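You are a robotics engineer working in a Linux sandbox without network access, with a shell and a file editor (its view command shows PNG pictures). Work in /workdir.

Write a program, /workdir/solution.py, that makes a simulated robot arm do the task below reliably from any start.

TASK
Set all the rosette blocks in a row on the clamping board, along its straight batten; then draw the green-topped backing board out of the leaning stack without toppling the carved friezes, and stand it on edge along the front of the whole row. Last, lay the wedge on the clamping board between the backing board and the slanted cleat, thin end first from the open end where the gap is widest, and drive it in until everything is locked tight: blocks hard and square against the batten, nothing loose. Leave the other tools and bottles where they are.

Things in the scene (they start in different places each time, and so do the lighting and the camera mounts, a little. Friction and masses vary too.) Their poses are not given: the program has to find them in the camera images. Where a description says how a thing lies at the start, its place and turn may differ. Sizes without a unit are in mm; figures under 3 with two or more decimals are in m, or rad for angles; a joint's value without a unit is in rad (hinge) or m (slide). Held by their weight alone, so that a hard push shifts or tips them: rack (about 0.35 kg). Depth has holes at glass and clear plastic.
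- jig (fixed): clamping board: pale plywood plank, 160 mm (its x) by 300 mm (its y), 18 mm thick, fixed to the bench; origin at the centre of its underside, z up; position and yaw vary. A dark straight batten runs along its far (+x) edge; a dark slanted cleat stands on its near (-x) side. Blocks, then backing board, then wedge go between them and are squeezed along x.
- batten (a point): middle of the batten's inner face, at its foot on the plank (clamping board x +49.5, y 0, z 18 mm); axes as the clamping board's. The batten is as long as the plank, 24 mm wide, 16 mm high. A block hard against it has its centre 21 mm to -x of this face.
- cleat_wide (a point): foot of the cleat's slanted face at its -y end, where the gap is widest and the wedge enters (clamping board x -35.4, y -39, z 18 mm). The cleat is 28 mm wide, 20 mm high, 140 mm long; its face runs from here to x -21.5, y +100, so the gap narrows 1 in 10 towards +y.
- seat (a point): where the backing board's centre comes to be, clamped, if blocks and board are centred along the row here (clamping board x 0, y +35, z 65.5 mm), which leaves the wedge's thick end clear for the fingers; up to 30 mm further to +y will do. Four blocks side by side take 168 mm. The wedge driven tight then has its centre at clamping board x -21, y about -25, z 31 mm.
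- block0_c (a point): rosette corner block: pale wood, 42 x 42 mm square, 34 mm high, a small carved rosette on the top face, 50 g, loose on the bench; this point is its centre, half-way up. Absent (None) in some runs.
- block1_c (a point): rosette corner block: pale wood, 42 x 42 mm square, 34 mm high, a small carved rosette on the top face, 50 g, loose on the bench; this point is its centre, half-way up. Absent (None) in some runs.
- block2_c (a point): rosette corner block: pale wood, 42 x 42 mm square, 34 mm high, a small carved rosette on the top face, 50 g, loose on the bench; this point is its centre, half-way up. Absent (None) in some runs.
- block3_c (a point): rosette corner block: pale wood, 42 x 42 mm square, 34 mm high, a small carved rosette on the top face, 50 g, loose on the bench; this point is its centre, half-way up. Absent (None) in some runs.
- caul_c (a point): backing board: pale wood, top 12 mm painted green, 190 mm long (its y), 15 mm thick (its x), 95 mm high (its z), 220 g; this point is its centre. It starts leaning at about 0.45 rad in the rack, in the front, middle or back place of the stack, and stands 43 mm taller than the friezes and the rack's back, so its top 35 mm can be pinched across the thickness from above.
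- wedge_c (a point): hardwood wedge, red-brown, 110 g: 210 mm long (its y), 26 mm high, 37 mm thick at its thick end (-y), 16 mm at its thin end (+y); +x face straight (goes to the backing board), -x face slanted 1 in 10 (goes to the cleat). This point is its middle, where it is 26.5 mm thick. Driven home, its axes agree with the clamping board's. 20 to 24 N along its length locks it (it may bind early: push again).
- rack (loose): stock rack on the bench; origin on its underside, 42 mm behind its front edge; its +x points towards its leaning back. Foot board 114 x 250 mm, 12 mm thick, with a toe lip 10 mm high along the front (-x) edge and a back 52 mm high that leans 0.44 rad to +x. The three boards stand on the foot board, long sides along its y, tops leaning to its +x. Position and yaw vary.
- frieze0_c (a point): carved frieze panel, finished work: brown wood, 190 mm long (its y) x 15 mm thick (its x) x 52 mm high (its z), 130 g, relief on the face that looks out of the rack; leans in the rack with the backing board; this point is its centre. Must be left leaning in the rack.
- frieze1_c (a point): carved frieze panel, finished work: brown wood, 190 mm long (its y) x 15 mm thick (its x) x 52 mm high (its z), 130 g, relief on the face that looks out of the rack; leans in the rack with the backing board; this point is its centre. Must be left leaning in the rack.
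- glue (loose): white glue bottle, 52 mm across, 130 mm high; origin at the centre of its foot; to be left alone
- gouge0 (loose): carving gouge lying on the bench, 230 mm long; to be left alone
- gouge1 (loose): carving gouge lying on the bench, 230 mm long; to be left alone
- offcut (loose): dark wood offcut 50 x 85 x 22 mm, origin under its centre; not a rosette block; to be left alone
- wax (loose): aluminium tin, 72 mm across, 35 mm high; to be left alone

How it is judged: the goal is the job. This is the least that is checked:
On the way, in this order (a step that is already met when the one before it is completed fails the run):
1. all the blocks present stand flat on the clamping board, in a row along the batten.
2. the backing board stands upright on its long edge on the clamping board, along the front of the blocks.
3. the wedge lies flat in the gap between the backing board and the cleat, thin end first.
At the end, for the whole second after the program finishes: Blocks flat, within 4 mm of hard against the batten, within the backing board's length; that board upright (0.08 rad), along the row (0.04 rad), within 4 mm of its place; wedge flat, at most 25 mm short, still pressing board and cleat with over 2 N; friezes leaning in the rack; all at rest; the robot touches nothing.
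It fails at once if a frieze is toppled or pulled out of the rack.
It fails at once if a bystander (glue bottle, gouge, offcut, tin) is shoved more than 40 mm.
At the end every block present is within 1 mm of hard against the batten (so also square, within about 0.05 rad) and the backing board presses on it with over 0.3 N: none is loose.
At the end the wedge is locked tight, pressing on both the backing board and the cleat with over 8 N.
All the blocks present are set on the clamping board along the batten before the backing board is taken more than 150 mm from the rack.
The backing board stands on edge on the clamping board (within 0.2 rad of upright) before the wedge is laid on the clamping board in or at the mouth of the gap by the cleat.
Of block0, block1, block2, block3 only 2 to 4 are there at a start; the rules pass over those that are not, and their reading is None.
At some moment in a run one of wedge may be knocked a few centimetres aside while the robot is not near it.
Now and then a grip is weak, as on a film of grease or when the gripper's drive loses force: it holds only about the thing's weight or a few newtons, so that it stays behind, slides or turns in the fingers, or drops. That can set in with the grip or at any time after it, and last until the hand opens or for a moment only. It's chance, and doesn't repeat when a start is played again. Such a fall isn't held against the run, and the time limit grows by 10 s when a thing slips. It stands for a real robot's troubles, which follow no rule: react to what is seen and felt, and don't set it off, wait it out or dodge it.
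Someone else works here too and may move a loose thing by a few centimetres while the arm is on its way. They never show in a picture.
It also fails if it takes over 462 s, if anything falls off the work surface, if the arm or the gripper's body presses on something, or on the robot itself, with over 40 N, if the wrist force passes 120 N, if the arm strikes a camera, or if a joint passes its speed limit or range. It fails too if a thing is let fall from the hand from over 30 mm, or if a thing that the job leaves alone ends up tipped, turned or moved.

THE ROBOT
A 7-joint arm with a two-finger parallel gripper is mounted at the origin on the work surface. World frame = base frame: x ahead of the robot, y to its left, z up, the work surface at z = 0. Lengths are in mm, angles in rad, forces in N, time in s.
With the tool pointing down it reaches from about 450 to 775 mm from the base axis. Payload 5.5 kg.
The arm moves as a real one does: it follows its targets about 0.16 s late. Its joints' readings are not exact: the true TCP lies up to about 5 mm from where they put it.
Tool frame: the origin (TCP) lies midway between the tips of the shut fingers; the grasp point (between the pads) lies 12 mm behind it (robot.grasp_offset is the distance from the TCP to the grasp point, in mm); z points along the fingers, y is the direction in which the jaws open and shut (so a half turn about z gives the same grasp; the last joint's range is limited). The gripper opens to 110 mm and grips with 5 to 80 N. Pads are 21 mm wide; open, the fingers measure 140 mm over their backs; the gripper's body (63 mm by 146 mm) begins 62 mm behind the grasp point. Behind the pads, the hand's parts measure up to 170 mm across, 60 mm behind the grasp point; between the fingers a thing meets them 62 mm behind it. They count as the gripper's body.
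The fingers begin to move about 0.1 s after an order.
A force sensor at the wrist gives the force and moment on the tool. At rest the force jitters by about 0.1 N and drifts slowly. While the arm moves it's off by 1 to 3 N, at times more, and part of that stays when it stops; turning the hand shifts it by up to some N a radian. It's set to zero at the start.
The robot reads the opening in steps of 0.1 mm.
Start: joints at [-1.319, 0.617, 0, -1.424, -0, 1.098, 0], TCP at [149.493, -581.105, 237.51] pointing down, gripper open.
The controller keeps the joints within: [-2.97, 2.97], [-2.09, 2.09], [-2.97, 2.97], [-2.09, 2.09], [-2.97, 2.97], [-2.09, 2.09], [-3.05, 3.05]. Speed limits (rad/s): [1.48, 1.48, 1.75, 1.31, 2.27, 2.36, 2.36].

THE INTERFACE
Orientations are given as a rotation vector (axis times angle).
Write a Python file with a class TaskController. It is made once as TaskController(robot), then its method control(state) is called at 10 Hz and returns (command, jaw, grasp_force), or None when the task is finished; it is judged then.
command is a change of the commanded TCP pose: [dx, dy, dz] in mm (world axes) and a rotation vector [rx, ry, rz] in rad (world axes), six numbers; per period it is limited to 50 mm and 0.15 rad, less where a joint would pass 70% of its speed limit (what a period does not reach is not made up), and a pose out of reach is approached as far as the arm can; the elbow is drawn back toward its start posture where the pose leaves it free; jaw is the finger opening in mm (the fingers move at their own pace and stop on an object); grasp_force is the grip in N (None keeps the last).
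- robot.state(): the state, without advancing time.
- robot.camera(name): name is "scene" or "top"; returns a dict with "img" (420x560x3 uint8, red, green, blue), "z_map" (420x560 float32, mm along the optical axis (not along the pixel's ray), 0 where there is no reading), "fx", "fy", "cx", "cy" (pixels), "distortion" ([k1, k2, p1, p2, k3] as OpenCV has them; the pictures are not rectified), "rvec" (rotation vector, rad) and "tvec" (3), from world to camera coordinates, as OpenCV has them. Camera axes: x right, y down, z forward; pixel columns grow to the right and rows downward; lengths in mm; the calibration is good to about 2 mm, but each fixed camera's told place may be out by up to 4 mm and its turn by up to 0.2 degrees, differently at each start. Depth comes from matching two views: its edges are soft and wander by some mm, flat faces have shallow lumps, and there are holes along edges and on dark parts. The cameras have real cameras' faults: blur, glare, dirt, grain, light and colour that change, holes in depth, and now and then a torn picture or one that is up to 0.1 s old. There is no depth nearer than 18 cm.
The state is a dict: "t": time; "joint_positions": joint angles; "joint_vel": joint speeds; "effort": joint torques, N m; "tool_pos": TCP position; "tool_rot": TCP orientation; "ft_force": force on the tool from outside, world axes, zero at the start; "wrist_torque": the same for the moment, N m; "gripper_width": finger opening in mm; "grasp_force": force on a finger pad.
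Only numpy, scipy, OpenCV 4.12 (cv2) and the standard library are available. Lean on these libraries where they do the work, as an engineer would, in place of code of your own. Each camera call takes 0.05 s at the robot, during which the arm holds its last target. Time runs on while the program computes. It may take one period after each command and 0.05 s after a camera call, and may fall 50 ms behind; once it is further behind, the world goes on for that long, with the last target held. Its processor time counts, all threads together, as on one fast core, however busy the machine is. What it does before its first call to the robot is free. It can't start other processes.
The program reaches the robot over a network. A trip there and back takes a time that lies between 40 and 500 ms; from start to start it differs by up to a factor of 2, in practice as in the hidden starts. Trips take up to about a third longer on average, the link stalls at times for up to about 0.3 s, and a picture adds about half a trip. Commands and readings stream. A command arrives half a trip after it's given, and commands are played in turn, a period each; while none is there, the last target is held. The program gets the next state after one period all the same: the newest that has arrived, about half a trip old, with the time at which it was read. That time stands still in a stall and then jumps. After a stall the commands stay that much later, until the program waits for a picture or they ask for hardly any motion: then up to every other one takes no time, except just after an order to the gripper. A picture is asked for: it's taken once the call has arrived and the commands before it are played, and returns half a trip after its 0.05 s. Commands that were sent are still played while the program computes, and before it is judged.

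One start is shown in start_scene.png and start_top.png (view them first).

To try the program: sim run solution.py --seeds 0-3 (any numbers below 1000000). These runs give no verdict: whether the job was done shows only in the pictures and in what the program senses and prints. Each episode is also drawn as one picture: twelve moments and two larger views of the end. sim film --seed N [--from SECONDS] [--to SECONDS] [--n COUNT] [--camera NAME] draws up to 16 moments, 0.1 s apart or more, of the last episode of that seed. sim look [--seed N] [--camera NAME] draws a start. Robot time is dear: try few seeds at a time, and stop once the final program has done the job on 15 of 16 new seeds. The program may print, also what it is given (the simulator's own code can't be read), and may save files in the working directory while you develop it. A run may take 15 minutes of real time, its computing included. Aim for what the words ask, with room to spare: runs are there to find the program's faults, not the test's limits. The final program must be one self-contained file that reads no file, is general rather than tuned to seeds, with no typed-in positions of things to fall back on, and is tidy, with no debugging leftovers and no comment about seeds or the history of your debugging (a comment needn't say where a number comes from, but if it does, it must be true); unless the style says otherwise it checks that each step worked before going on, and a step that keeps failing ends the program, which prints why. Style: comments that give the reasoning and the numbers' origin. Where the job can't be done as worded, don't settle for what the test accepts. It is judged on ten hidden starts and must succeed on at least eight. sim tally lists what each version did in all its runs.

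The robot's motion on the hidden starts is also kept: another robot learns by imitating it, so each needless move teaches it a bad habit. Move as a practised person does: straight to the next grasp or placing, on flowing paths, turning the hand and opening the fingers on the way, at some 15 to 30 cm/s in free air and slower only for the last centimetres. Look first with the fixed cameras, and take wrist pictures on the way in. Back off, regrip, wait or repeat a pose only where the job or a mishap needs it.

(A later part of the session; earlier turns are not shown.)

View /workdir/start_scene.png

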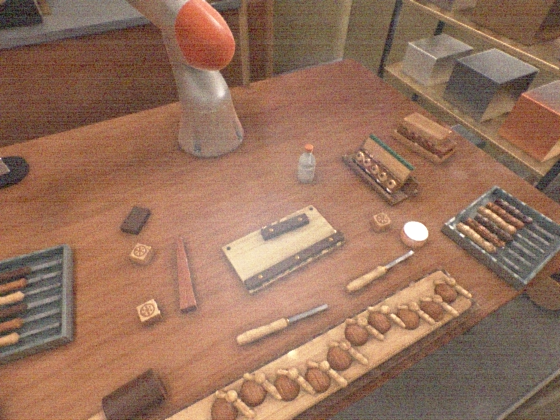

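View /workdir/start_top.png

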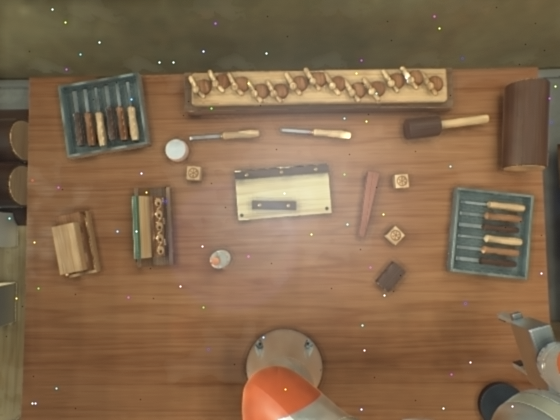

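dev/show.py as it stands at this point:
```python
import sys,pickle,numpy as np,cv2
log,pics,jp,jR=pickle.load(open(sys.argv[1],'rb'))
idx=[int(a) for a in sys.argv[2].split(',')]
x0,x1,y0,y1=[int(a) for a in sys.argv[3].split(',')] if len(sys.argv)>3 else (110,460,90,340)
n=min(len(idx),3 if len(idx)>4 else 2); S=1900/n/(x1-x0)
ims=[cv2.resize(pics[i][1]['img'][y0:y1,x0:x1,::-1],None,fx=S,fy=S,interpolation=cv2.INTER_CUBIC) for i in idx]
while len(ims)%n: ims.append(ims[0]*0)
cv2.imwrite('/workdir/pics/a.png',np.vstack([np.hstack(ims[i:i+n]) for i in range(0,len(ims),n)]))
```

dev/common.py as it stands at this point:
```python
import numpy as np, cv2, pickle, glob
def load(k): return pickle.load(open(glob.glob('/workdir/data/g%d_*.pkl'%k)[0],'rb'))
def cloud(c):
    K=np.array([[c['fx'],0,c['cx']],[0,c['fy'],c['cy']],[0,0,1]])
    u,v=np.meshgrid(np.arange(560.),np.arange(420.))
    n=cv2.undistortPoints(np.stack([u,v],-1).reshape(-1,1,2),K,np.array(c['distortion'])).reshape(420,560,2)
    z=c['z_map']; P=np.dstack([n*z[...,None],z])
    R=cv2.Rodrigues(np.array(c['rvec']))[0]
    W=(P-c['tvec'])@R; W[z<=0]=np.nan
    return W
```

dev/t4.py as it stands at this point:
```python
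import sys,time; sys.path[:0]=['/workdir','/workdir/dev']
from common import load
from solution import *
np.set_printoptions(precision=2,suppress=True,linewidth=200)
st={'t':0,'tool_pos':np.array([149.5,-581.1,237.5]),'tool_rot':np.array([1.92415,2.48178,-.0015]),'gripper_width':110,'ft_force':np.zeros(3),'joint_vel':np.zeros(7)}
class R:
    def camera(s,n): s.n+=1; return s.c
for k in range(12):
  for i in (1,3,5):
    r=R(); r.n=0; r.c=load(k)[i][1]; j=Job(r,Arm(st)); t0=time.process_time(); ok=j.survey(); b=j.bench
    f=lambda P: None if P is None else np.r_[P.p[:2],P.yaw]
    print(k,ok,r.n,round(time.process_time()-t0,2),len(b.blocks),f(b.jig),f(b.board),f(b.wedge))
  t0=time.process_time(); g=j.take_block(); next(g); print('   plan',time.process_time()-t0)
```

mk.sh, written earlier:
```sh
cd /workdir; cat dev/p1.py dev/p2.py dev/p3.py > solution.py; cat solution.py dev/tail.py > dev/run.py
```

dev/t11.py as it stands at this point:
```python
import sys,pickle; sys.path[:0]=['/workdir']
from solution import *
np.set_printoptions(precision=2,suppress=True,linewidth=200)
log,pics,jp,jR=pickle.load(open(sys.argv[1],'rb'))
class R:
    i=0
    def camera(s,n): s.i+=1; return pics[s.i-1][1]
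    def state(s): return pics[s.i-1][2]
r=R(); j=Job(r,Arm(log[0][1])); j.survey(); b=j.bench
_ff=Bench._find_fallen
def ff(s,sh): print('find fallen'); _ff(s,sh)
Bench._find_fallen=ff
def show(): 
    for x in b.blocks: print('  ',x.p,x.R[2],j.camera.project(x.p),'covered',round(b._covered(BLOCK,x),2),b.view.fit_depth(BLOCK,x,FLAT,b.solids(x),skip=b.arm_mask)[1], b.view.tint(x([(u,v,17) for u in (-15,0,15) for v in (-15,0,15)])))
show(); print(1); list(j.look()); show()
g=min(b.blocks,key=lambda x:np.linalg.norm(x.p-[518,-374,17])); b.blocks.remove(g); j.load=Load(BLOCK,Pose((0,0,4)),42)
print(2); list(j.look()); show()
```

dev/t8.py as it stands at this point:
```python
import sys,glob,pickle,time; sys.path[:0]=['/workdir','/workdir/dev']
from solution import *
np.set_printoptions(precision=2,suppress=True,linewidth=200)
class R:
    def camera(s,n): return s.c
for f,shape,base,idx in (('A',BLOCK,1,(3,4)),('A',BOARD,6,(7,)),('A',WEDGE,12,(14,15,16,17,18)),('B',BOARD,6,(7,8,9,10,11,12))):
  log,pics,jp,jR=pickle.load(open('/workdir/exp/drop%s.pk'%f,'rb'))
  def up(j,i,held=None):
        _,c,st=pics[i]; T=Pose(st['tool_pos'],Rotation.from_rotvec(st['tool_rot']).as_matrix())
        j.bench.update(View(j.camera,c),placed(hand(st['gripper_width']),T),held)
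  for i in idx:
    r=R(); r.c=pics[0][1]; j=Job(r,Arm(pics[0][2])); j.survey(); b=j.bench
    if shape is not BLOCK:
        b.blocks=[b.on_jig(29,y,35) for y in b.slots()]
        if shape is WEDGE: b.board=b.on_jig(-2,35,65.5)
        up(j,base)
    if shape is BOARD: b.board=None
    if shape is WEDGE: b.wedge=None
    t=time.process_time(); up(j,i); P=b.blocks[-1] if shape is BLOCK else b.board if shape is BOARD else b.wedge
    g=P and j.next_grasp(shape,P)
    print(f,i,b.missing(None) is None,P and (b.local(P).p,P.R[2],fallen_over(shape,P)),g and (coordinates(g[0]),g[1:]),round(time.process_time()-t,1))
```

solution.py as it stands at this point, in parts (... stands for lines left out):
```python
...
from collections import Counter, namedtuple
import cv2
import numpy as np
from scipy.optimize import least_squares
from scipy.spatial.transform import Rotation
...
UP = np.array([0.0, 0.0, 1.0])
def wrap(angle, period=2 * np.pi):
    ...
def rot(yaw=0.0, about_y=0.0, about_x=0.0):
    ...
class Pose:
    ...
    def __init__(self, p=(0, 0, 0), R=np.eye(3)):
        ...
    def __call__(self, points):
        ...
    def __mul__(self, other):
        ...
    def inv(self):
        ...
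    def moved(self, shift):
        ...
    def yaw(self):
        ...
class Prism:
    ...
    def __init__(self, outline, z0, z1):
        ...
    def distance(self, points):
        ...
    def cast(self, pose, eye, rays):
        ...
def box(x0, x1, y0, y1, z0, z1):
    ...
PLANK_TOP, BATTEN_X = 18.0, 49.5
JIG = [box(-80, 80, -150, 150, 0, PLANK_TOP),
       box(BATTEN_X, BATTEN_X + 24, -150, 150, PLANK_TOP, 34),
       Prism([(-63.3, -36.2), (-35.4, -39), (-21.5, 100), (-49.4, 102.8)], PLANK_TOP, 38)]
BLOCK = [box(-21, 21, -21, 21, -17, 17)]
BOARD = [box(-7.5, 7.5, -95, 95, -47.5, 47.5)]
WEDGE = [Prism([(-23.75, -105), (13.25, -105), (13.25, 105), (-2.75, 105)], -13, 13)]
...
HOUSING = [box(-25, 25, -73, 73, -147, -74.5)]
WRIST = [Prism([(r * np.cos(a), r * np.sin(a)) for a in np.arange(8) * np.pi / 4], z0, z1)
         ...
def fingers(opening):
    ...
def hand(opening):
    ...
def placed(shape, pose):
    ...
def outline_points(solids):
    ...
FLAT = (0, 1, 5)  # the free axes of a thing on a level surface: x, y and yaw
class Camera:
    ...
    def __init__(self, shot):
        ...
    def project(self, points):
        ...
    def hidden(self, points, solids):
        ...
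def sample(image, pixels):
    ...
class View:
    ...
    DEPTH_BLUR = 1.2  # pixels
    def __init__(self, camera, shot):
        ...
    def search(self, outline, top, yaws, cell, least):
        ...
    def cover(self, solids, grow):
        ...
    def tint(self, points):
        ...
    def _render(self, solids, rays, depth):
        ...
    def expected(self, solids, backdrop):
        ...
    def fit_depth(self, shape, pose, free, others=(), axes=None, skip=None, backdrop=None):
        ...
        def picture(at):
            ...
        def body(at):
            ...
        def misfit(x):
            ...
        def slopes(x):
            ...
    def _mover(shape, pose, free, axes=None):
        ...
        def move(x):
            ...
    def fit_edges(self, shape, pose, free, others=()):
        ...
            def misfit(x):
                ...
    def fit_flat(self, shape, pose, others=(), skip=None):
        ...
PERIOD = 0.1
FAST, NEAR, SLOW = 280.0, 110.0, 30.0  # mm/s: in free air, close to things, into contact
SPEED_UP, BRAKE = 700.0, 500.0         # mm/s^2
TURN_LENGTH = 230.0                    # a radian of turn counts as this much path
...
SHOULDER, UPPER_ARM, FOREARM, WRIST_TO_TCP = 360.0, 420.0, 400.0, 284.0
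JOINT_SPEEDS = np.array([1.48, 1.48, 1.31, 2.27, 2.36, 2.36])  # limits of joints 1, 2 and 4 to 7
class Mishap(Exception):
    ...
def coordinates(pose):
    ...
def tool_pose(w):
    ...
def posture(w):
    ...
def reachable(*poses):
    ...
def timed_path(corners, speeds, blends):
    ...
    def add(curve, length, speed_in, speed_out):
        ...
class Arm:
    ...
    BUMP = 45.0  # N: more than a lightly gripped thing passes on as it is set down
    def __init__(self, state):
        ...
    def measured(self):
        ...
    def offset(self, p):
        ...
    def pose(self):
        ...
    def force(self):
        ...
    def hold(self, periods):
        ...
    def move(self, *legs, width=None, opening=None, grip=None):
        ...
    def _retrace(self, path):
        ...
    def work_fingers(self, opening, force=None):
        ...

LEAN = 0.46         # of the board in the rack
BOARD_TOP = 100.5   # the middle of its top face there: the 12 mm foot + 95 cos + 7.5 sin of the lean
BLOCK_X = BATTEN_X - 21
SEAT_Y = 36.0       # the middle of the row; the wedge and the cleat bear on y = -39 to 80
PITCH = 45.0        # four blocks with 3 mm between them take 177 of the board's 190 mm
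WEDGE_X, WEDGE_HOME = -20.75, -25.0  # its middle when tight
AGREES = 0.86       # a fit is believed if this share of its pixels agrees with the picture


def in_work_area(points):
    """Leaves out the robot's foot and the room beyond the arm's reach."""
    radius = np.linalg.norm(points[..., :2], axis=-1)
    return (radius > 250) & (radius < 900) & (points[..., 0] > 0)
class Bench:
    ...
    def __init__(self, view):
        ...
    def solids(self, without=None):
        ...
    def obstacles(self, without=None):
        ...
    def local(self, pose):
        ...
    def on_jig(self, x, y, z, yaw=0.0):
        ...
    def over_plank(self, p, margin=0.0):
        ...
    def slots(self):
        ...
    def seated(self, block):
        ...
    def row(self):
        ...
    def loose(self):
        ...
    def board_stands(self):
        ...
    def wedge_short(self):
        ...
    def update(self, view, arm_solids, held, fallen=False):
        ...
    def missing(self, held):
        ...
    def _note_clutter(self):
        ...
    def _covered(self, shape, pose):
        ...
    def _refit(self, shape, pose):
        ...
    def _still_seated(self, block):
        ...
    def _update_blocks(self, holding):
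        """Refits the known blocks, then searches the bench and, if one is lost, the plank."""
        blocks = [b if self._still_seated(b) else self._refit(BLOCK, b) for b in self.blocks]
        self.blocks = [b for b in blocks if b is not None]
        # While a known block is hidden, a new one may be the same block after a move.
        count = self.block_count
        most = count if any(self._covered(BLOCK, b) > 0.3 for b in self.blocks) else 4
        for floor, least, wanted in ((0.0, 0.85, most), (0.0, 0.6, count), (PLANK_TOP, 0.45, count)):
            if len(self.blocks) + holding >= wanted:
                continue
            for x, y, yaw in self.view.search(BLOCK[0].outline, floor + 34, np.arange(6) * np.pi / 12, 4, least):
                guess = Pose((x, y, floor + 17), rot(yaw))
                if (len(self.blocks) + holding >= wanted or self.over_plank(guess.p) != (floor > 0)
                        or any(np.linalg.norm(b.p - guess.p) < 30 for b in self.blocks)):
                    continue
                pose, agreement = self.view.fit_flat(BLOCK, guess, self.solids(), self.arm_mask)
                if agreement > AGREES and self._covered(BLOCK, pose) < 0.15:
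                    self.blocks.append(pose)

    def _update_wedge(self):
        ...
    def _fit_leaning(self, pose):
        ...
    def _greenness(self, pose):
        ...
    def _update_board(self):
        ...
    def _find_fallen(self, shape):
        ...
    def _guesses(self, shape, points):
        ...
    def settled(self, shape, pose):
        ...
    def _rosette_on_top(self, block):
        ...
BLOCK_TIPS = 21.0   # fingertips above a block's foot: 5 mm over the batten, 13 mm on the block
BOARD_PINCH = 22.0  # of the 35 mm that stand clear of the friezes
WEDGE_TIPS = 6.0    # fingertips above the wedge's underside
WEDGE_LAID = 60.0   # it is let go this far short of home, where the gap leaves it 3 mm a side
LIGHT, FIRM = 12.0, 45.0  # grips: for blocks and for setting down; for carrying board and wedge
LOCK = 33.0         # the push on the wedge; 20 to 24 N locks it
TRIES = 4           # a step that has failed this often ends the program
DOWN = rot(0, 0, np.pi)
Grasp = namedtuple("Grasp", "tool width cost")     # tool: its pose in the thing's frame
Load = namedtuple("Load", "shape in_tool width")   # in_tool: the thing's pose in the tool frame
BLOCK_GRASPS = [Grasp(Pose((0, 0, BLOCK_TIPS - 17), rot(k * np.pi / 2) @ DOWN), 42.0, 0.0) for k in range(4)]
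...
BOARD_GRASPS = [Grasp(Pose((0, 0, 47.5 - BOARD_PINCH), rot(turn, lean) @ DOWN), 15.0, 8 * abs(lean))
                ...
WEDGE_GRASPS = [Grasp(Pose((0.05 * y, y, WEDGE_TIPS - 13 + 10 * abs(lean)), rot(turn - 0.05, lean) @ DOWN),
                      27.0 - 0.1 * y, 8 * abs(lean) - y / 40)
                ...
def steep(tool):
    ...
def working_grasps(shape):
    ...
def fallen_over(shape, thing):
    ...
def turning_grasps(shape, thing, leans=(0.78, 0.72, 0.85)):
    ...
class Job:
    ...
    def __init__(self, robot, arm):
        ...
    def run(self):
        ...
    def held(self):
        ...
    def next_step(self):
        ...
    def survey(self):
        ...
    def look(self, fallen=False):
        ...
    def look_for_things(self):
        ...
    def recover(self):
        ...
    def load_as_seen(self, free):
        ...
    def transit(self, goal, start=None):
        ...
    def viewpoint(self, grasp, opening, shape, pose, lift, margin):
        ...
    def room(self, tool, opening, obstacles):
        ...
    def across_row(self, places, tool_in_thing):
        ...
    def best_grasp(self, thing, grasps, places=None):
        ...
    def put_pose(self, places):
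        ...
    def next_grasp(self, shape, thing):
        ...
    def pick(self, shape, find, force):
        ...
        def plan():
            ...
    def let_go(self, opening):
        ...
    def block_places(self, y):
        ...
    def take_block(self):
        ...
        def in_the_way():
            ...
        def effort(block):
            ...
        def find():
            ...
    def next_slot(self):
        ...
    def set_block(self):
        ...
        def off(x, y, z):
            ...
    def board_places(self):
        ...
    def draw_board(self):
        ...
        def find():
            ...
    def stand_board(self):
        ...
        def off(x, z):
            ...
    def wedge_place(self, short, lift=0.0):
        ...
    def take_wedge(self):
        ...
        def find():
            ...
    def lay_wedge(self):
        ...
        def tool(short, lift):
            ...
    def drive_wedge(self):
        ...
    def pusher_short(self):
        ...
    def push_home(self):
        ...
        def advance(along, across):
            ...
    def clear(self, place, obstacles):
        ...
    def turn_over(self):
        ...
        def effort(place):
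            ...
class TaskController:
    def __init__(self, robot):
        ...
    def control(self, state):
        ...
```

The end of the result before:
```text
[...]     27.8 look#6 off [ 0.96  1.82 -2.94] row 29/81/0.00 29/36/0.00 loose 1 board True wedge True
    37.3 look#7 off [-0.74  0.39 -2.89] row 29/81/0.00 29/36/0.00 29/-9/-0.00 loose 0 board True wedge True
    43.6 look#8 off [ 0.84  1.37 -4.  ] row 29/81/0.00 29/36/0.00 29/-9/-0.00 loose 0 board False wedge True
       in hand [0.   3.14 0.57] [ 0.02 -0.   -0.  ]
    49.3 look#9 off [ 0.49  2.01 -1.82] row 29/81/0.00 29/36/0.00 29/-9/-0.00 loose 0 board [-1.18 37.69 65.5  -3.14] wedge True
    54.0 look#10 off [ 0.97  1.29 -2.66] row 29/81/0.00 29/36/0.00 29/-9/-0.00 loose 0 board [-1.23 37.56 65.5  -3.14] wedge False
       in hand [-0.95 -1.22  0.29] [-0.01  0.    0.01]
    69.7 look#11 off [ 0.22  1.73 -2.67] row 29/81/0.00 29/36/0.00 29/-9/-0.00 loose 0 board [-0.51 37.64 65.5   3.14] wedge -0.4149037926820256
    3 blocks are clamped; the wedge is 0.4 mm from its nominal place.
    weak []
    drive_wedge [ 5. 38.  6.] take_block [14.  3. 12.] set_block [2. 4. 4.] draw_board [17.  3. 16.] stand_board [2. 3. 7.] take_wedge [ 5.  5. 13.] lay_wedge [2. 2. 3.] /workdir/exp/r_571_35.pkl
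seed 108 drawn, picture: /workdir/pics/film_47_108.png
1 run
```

```bash
cd /workdir && python3 dev/show.py exp/r_571_35.pkl 1,2,3,4 0,280,150,380; cat > dev/t12.py <<'E'
exec(open('/workdir/dev/t11.py').read().split('show(); print(1)')[0])
for i in (1,2,3):
    list(j.look()); v=b.view; print(i, pics[i][2]['tool_pos'])
    for x,y,yaw in v.search(BLOCK[0].outline,34,np.arange(6)*np.pi/12,4,0.4):
        p,a=v.fit_flat(BLOCK,Pose((x,y,17),rot(yaw)),placed(JIG,b.jig),b.arm_mask)
        print('  ',p.p,round(p.yaw,2),round(a,2),round(b._covered(BLOCK,p),2), [L for L in (.5,.6,.7,.85) if any(abs(x-u)<6 and abs(y-w)<6 for u,w,_ in v.search(BLOCK[0].outline,34,np.arange(6)*np.pi/12,4,L))])
E
python3 dev/t12.py exp/r_571_35.pkl
```

View /workdir/pics/a.png

```text
1 [ 411.09 -400.99   73.  ]
   [ 518.61 -374.85   17.  ] 0.01 1.0 0.0 [0.5, 0.6, 0.7, 0.85]
   [ 591.95 -362.17   17.  ] -0.23 0.99 0.0 [0.5, 0.6, 0.7, 0.85]
   [520.36  20.72  17.  ] -0.07 0.38 0.0 [0.5, 0.6, 0.7]
   [529.28  72.37  17.  ] 0.31 0.35 0.0 [0.5, 0.6, 0.7]
   [710.22 320.25  17.  ] -0.11 0.75 0.0 [0.5, 0.6]
   [524.37  35.36  17.  ] 0.19 0.19 0.0 [0.5, 0.6]
   [494.26   6.33  17.  ] 0.05 0.14 0.0 [0.5, 0.6]
   [623.05 -91.72  17.  ] -0.07 0.23 0.0 [0.5, 0.6]
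   [634.2  133.48  17.  ] 0.24 0.35 0.0 [0.5]
   [629.12  61.56  17.  ] 0.18 0.21 0.0 [0.5]
   [622.24 -61.6   17.  ] 0.16 0.25 0.0 [0.5]
   [623.72  -1.43  17.  ] 0.08 0.23 0.0 []
2 [ 424.27 -388.38  125.6 ]
   [ 518.71 -374.84   17.  ] 0.01 1.0 0.0 [0.5, 0.6, 0.7, 0.85]
   [ 591.93 -362.16   17.  ] -0.24 0.99 0.0 [0.5, 0.6, 0.7, 0.85]
   [ 410.28 -408.63   17.  ] -0.22 1.0 0.16 [0.5, 0.6, 0.7]
   [524.81  60.96  17.  ] 0.06 0.0 0.0 [0.5, 0.6, 0.7]
   [521.17  19.6   17.  ] -0.0 0.46 0.0 [0.5, 0.6, 0.7]
   [708.38 318.69  17.  ] -0.05 0.78 0.0 [0.5, 0.6]
   [529.28  72.47  17.  ] 0.08 0.45 0.0 [0.5]
   [622.22 -59.94  17.  ] 0.2 0.17 0.0 [0.5]
   [635.39 157.72  17.  ] 0.49 0.19 0.0 [0.5]
   [622.38  -0.54  17.  ] -0.05 0.18 0.0 [0.5]
   [618.97 -93.36  17.  ] 0.09 0.13 0.0 [0.5]
   [630.94  97.42  17.  ] 0.16 0.18 0.0 []
3 [ 424.1  -388.33  146.08]
   [ 518.62 -374.85   17.  ] 0.01 1.0 0.0 [0.5, 0.6, 0.7, 0.85]
   [ 591.93 -362.15   17.  ] -0.24 0.99 0.0 [0.5, 0.6, 0.7, 0.85]
   [ 410.32 -408.44   17.  ] -0.23 1.0 0.0 [0.5, 0.6, 0.7, 0.85]
   [533.35 116.95  17.  ] -0.1 0.68 0.0 [0.5, 0.6, 0.7]
   [520.05  21.85  17.  ] -0.0 0.31 0.0 [0.5, 0.6, 0.7]
   [712.61 322.31  17.  ] 0.07 0.75 0.0 [0.5, 0.6, 0.7]
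   [527.87  85.04  17.  ] -0.23 0.31 0.0 [0.5, 0.6]
   [634.41 151.55  17.  ] 0.18 0.34 0.0 [0.5, 0.6]
   [511.31  -8.96  17.  ] 0.04 0.0 0.0 [0.5, 0.6]
   [619.87 -89.94  17.  ] 0.32 0.18 0.0 [0.5]
   [628.04  46.68  17.  ] 0.66 0.35 0.0 [0.5]
   [624.37  -8.64  17.  ] 0.34 0.3 0.0 [0.5]
```

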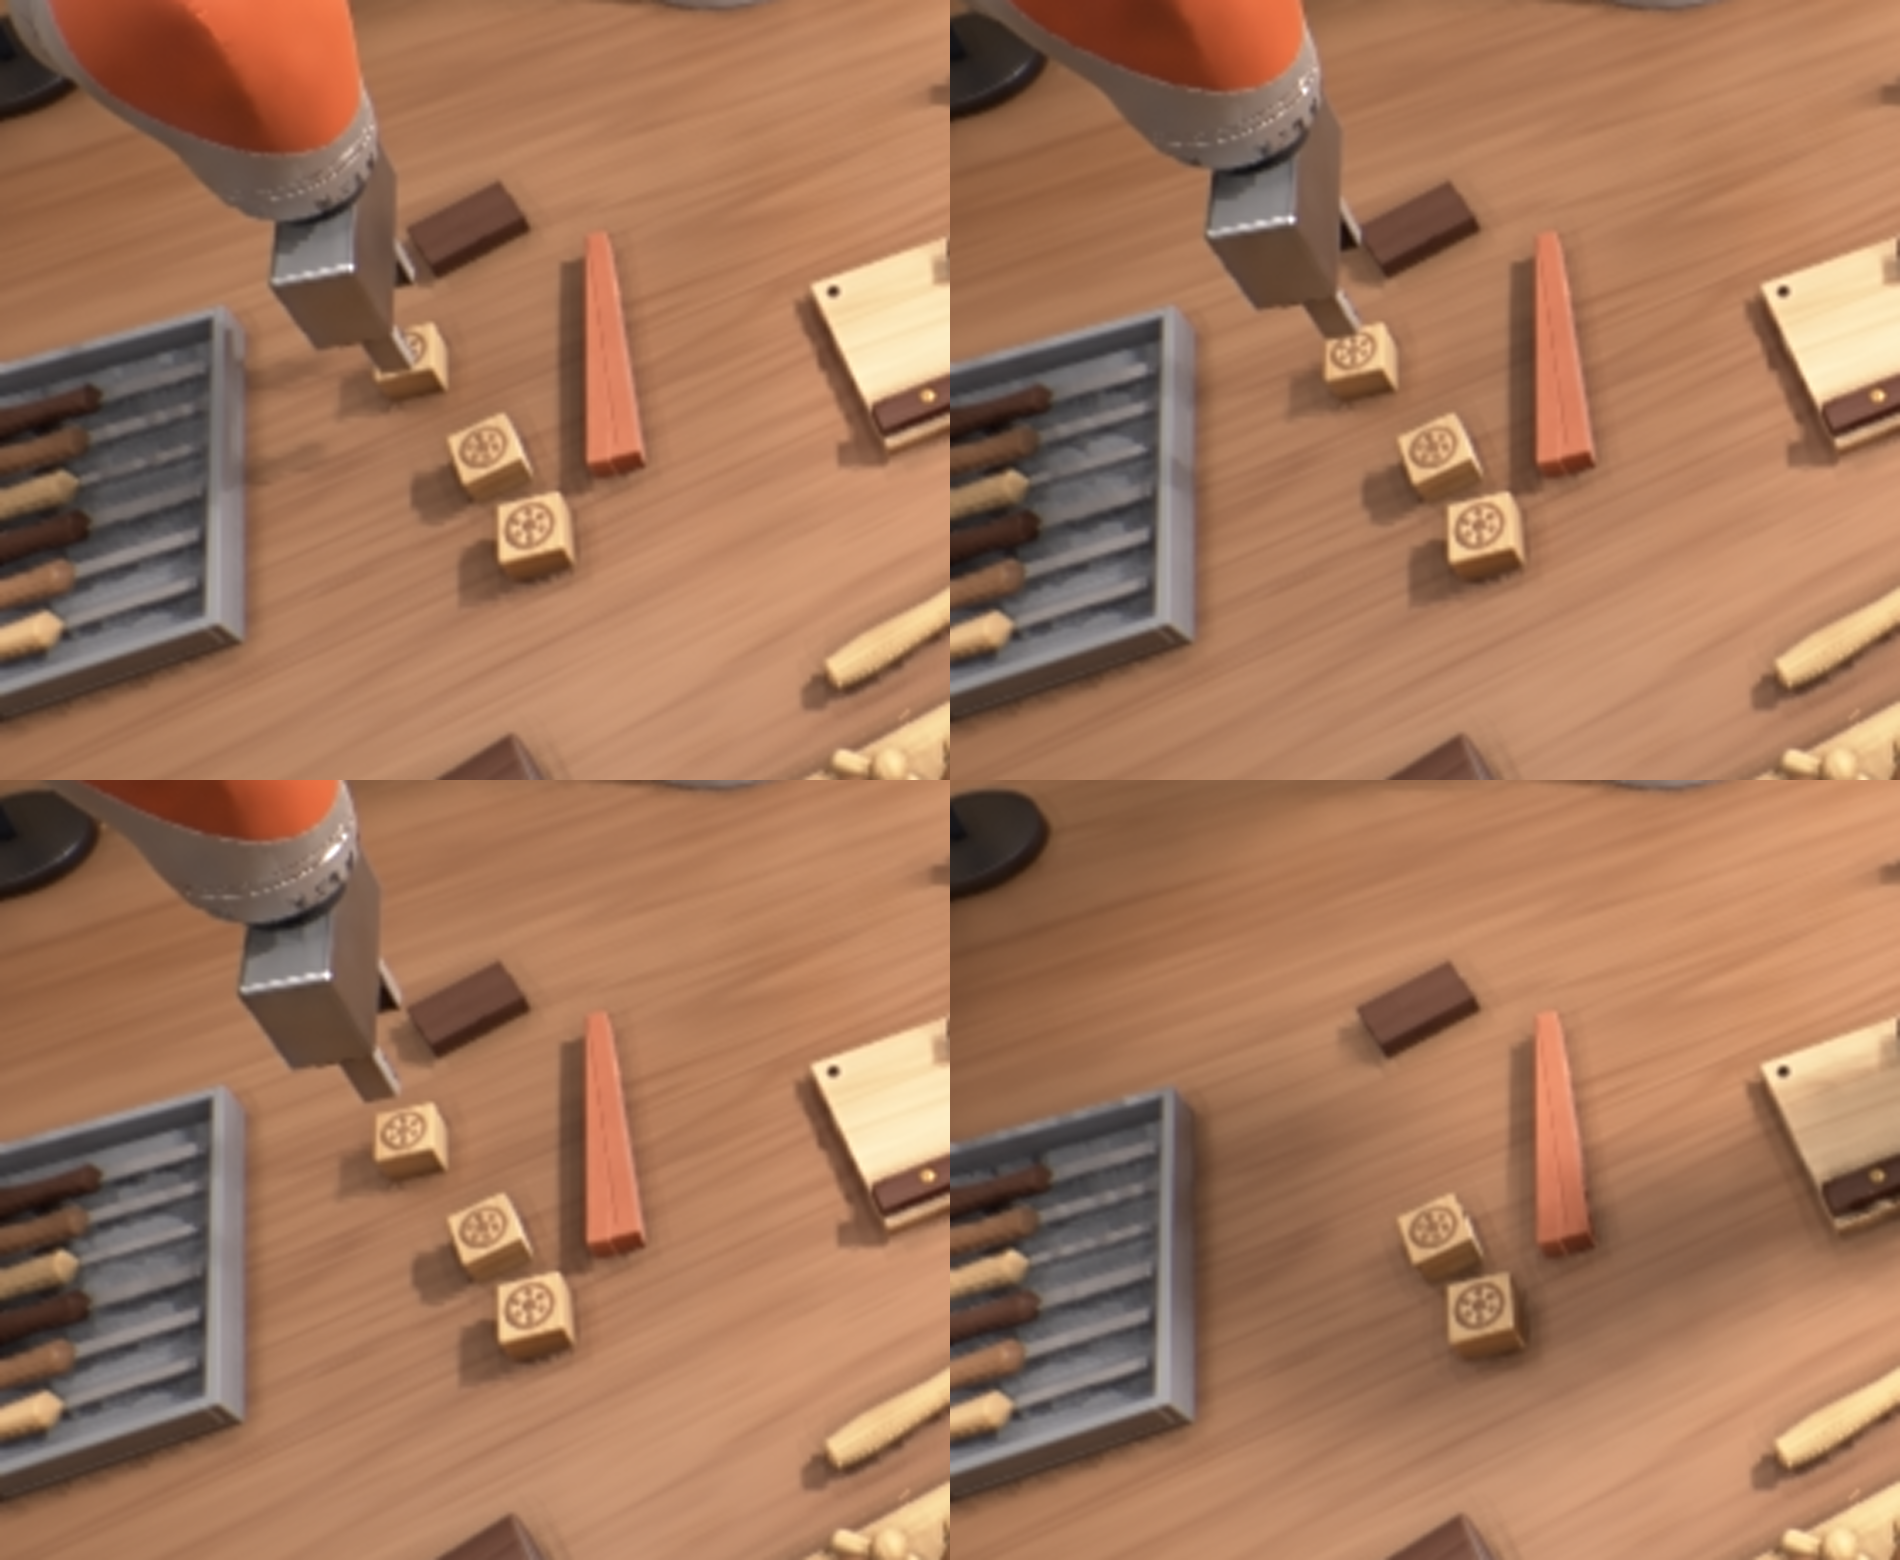

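```bash
cd /workdir && cat > dev/t13.py <<'E'
import sys,glob,pickle; sys.path[:0]=['/workdir','/workdir/dev']
from common import load
from solution import *
np.set_printoptions(precision=2,suppress=True,linewidth=200)
st0={'t':0,'tool_pos':np.array([149.5,-581.1,237.5]),'tool_rot':np.array([1.92415,2.48178,-.0015]),'gripper_width':110,'ft_force':np.zeros(3),'joint_vel':np.zeros(7)}
class R:
    def camera(s,n): return s.c
sets=[[(load(k)[i][1],st0) for i in (1,3,5)] for k in range(12)]
for f in sorted(glob.glob('exp/r_*.pkl')): sets.append([(p[1],p[2]) for p in pickle.load(open(f,'rb'))[1]])
for S in sets:
    r=R(); r.c=S[0][0]; j=Job(r,Arm(st0)); j.survey(); b=j.bench; T=[];F=[]
    for c,st in S:
        v=View(j.camera,c); b.view=v; b.arm_mask=v.cover(placed(hand(st['gripper_width']),Arm(st).measured()),2)|(v.height>220)
        L={l:v.search(BLOCK[0].outline,34,np.arange(6)*np.pi/12,4,l) for l in (.6,.8,.85,.9,.95)}
        for n,(x,y,yaw) in enumerate(L[.6]):
            if b.over_plank([x,y]): continue
            p,a=v.fit_flat(BLOCK,Pose((x,y,17),rot(yaw)),placed(JIG,b.jig),b.arm_mask)
            if b._covered(BLOCK,p)>.3: continue
            sc=max(l for l in L if len(L[l])>n)
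            (T if any(np.linalg.norm(q.p-p.p)<35 for q in b.blocks) else F).append((round(a,2),sc,p.p[:2].round().tolist()))
    print(len(b.blocks),'true min agree',min(T)[:2],'min score',min(t[1] for t in T),'| false',sorted(F)[-2:])
E
python3 dev/t13.py
```

```text
2 true min agree (0.99, 0.95) min score 0.95 | false [(0.72, 0.6, [646.0, 474.0]), (0.74, 0.6, [646.0, 473.0])]
4 true min agree (0.94, 0.9) min score 0.9 | false [(0.71, 0.6, [705.0, 335.0]), (0.73, 0.6, [702.0, 335.0])]
4 true min agree (0.98, 0.9) min score 0.9 | false [(0.76, 0.6, [764.0, 339.0]), (0.77, 0.6, [769.0, 339.0])]
2 true min agree (0.98, 0.95) min score 0.95 | false [(0.74, 0.6, [719.0, 354.0]), (0.77, 0.6, [725.0, 357.0])]
4 true min agree (0.98, 0.95) min score 0.95 | false [(0.72, 0.6, [679.0, 364.0]), (0.73, 0.6, [680.0, 365.0])]
3 true min agree (0.97, 0.95) min score 0.9 | false [(0.74, 0.6, [688.0, 332.0]), (0.76, 0.6, [688.0, 326.0])]
3 true min agree (0.99, 0.95) min score 0.95 | false [(0.71, 0.6, [724.0, 337.0]), (0.73, 0.6, [725.0, 338.0])]
4 true min agree (0.97, 0.9) min score 0.9 | false [(0.72, 0.6, [710.0, 317.0]), (0.73, 0.6, [708.0, 317.0])]
2 true min agree (0.97, 0.95) min score 0.95 | false [(0.77, 0.6, [740.0, 312.0]), (0.78, 0.6, [740.0, 312.0])]
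2 true min agree (0.98, 0.95) min score 0.95 | false [(0.74, 0.6, [738.0, 339.0]), (0.77, 0.6, [747.0, 346.0])]
3 true min agree (0.99, 0.95) min score 0.95 | false [(0.73, 0.6, [734.0, 346.0]), (0.76, 0.6, [735.0, 343.0])]
4 true min agree (0.9, 0.85) min score 0.85 | false [(0.74, 0.6, [714.0, 292.0]), (0.75, 0.6, [713.0, 292.0])]
3 true min agree (0.97, 0.9) min score 0.85 | false [(0.75, 0.6, [691.0, 330.0]), (0.77, 0.6, [688.0, 326.0])]
4 true min agree (0.98, 0.95) min score 0.9 | false [(0.75, 0.6, [680.0, 365.0]), (0.76, 0.6, [674.0, 361.0])]
2 true min agree (0.99, 0.9) min score 0.9 | false [(0.75, 0.6, [644.0, 472.0]), (1.0, 0.85, [479.0, 200.0])]
4 true min agree (0.98, 0.9) min score 0.6 | false [(0.76, 0.6, [714.0, 315.0]), (0.78, 0.6, [719.0, 321.0])]
3 true min agree (0.99, 0.95) min score 0.85 | false [(0.74, 0.6, [731.0, 340.0]), (0.76, 0.6, [723.0, 334.0])]
4 true min agree (0.97, 0.95) min score 0.85 | false [(0.74, 0.6, [703.0, 336.0]), (0.77, 0.6, [711.0, 332.0])]
3 true min agree (0.98, 0.95) min score 0.6 | false [(0.76, 0.6, [716.0, 320.0]), (0.78, 0.6, [708.0, 319.0])]
4 true min agree (0.95, 0.9) min score 0.8 | false [(0.76, 0.6, [769.0, 339.0]), (0.78, 0.6, [765.0, 339.0])]
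2 true min agree (0.99, 0.9) min score 0.9 | false [(0.76, 0.6, [725.0, 356.0]), (0.77, 0.6, [724.0, 356.0])]
```

```bash
cd /workdir && python3 - <<'E'
def sub(f,a,b):
    s=open(f).read(); assert s.count(a)==1,(f,a,s.count(a)); open(f,'w').write(s.replace(a,b))
p1,p2,p3='dev/p1.py','dev/p2.py','dev/p3.py'
sub(p2,"(0.0, 0.85, most)","(0.0, 0.75, most)")
sub(p2,"self._covered(BLOCK, pose) < 0.15","self._covered(BLOCK, pose) < 0.3")
sub(p2,"AGREES = 0.86       # a fit is believed if this share of its pixels agrees with the picture",
 "AGREES = 0.86       # share of a fit's pixels that must agree; measured: blocks 0.9 or more, the tin under 0.8")
sub('dev/t8.py',"st['gripper_width']),T),held)","st['gripper_width']),T),held,True)")
E
sh dev/mk.sh; awk 'length>120{print FILENAME": "FNR": "length}' solution.py; python3 dev/t4.py | grep -v plan | awk '{printf "%s:%s/%s ", $1,$2,$5}'; echo; python3 dev/t8.py | cut -c1-150
```

```bash
cd /workdir && sim run solution.py --seeds 200-203
```

```text
0:True/2 0:True/2 0:True/2 1:True/4 1:True/4 1:True/4 2:True/4 2:True/4 2:True/4 3:True/2 3:True/2 3:True/2 4:True/4 4:True/4 4:True/4 5:True/3 5:True/3 5:True/3 6:True/3 6:True/3 6:True/3 7:True/4 7:True/4 7:True/4 8:True/2 8:True/2 8:True/2 9:True/2 9:True/2 9:True/2 10:True/3 10:True/3 10:True/3 11:True/4 11:True/4 11:True/4 
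A 3 True (array([ -3.54, -26.95,  43.62]), array([-0.46,  0.09,  0.88]), False) (array([530.79, -84.01,  47.16,   1.9 ,  -0.09,   0.48]), (56.0, 42.0,
A 4 True (array([ -4.01, -26.78,  43.56]), array([-0.53,  0.05,  0.85]), False) (array([530.52, -83.73,  46.95,   1.88,  -0.05,   0.56]), (56.0, 42.0,
A 7 True (array([-33.36, 233.42,  17.09]), array([-1.  ,  0.07,  0.05]), True) (array([453.07, 166.88,  20.57,   2.53,  -0.71,   0.07]), (110, np.floa
A 14 False None None 1.4
A 15 True (array([ -86.97, -233.16,   13.25]), array([-1., -0.,  0.]), True) None 1.4
A 16 True (array([ -86.5 , -233.51,   13.25]), array([-1., -0.,  0.]), True) None 1.2
A 17 True (array([ -86.83, -234.29,   13.25]), array([-1.,  0.,  0.]), True) None 1.2
A 18 True (array([ -86.54, -234.62,   13.98]), array([-1.  ,  0.01, -0.08]), True) None 1.2
B 7 False None None 0.6
B 8 True (array([-154.23,  222.23,   20.73]), array([-0.99, -0.11, -0.09]), True) (array([477.21, 169.01,  24.19,   2.05,  -0.82,  -0.13]), (110, np.f
B 9 True (array([-154.51,  222.62,   21.09]), array([-0.99, -0.1 , -0.09]), True) (array([476.96, 169.43,  24.56,   2.06,  -0.82,  -0.14]), (110, np.f
B 10 True (array([-154.23,  222.21,   20.68]), array([-0.99, -0.1 , -0.1 ]), True) (array([477.17, 169.  ,  24.15,   2.06,  -0.81,  -0.15]), (110, np.
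B 11 True (array([-154.52,  222.31,   21.15]), array([-0.99, -0.1 , -0.1 ]), True) (array([476.91, 169.12,  24.62,   2.06,  -0.82,  -0.14]), (110, np.
B 12 True (array([-153.81,  222.05,   20.31]), array([-0.99, -0.1 , -0.09]), True) (array([477.63, 168.82,  23.78,   2.05,  -0.82,  -0.13]), (110, np.
```

```text
seed 200: ran (80.6 s, 1.49 s of it while the program computed)
  peaks (forces smoothed over 0.04 s; joint_speed as a share of its limit): {'wrist_N': 33.59, 'joint_speed': 0.55}
  printed:
    54.8 s, lay wedge: the load slipped out of the fingers
    4 blocks are clamped; the wedge is 0.1 mm from its nominal place.
seed 201: ran (63.7 s, 1.28 s of it while the program computed)
  peaks (forces smoothed over 0.04 s; joint_speed as a share of its limit): {'wrist_N': 35.2, 'joint_speed': 0.52}; upsets: ['wedge knocked at 36.7 s']
  printed:
    3 blocks are clamped; the wedge is 0.5 mm from its nominal place.
seed 202: ran (61.38 s, 1.38 s of it while the program computed)
  peaks (forces smoothed over 0.04 s; joint_speed as a share of its limit): {'wrist_N': 36.07, 'joint_speed': 0.51}; upsets: ['wedge knocked at 18.4 s']
  printed:
    16.1 s, set block: the load slipped out of the fingers
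    2 blocks are clamped; the wedge is 1.1 mm from its nominal place.
seed 203: ran (6.44 s, 1.67 s of it while the program computed)
  peaks (forces smoothed over 0.04 s; joint_speed as a share of its limit): {'wrist_N': 0.03, 'joint_speed': 0.0}
  printed:
    Giving up: the clamping board, two blocks, the backing board and the wedge were not all seen.
seed 200 drawn, picture: /workdir/pics/film_51_200.png
seed 201 drawn, picture: /workdir/pics/film_51_201.png
seed 202 drawn, picture: /workdir/pics/film_51_202.png
4 run
```

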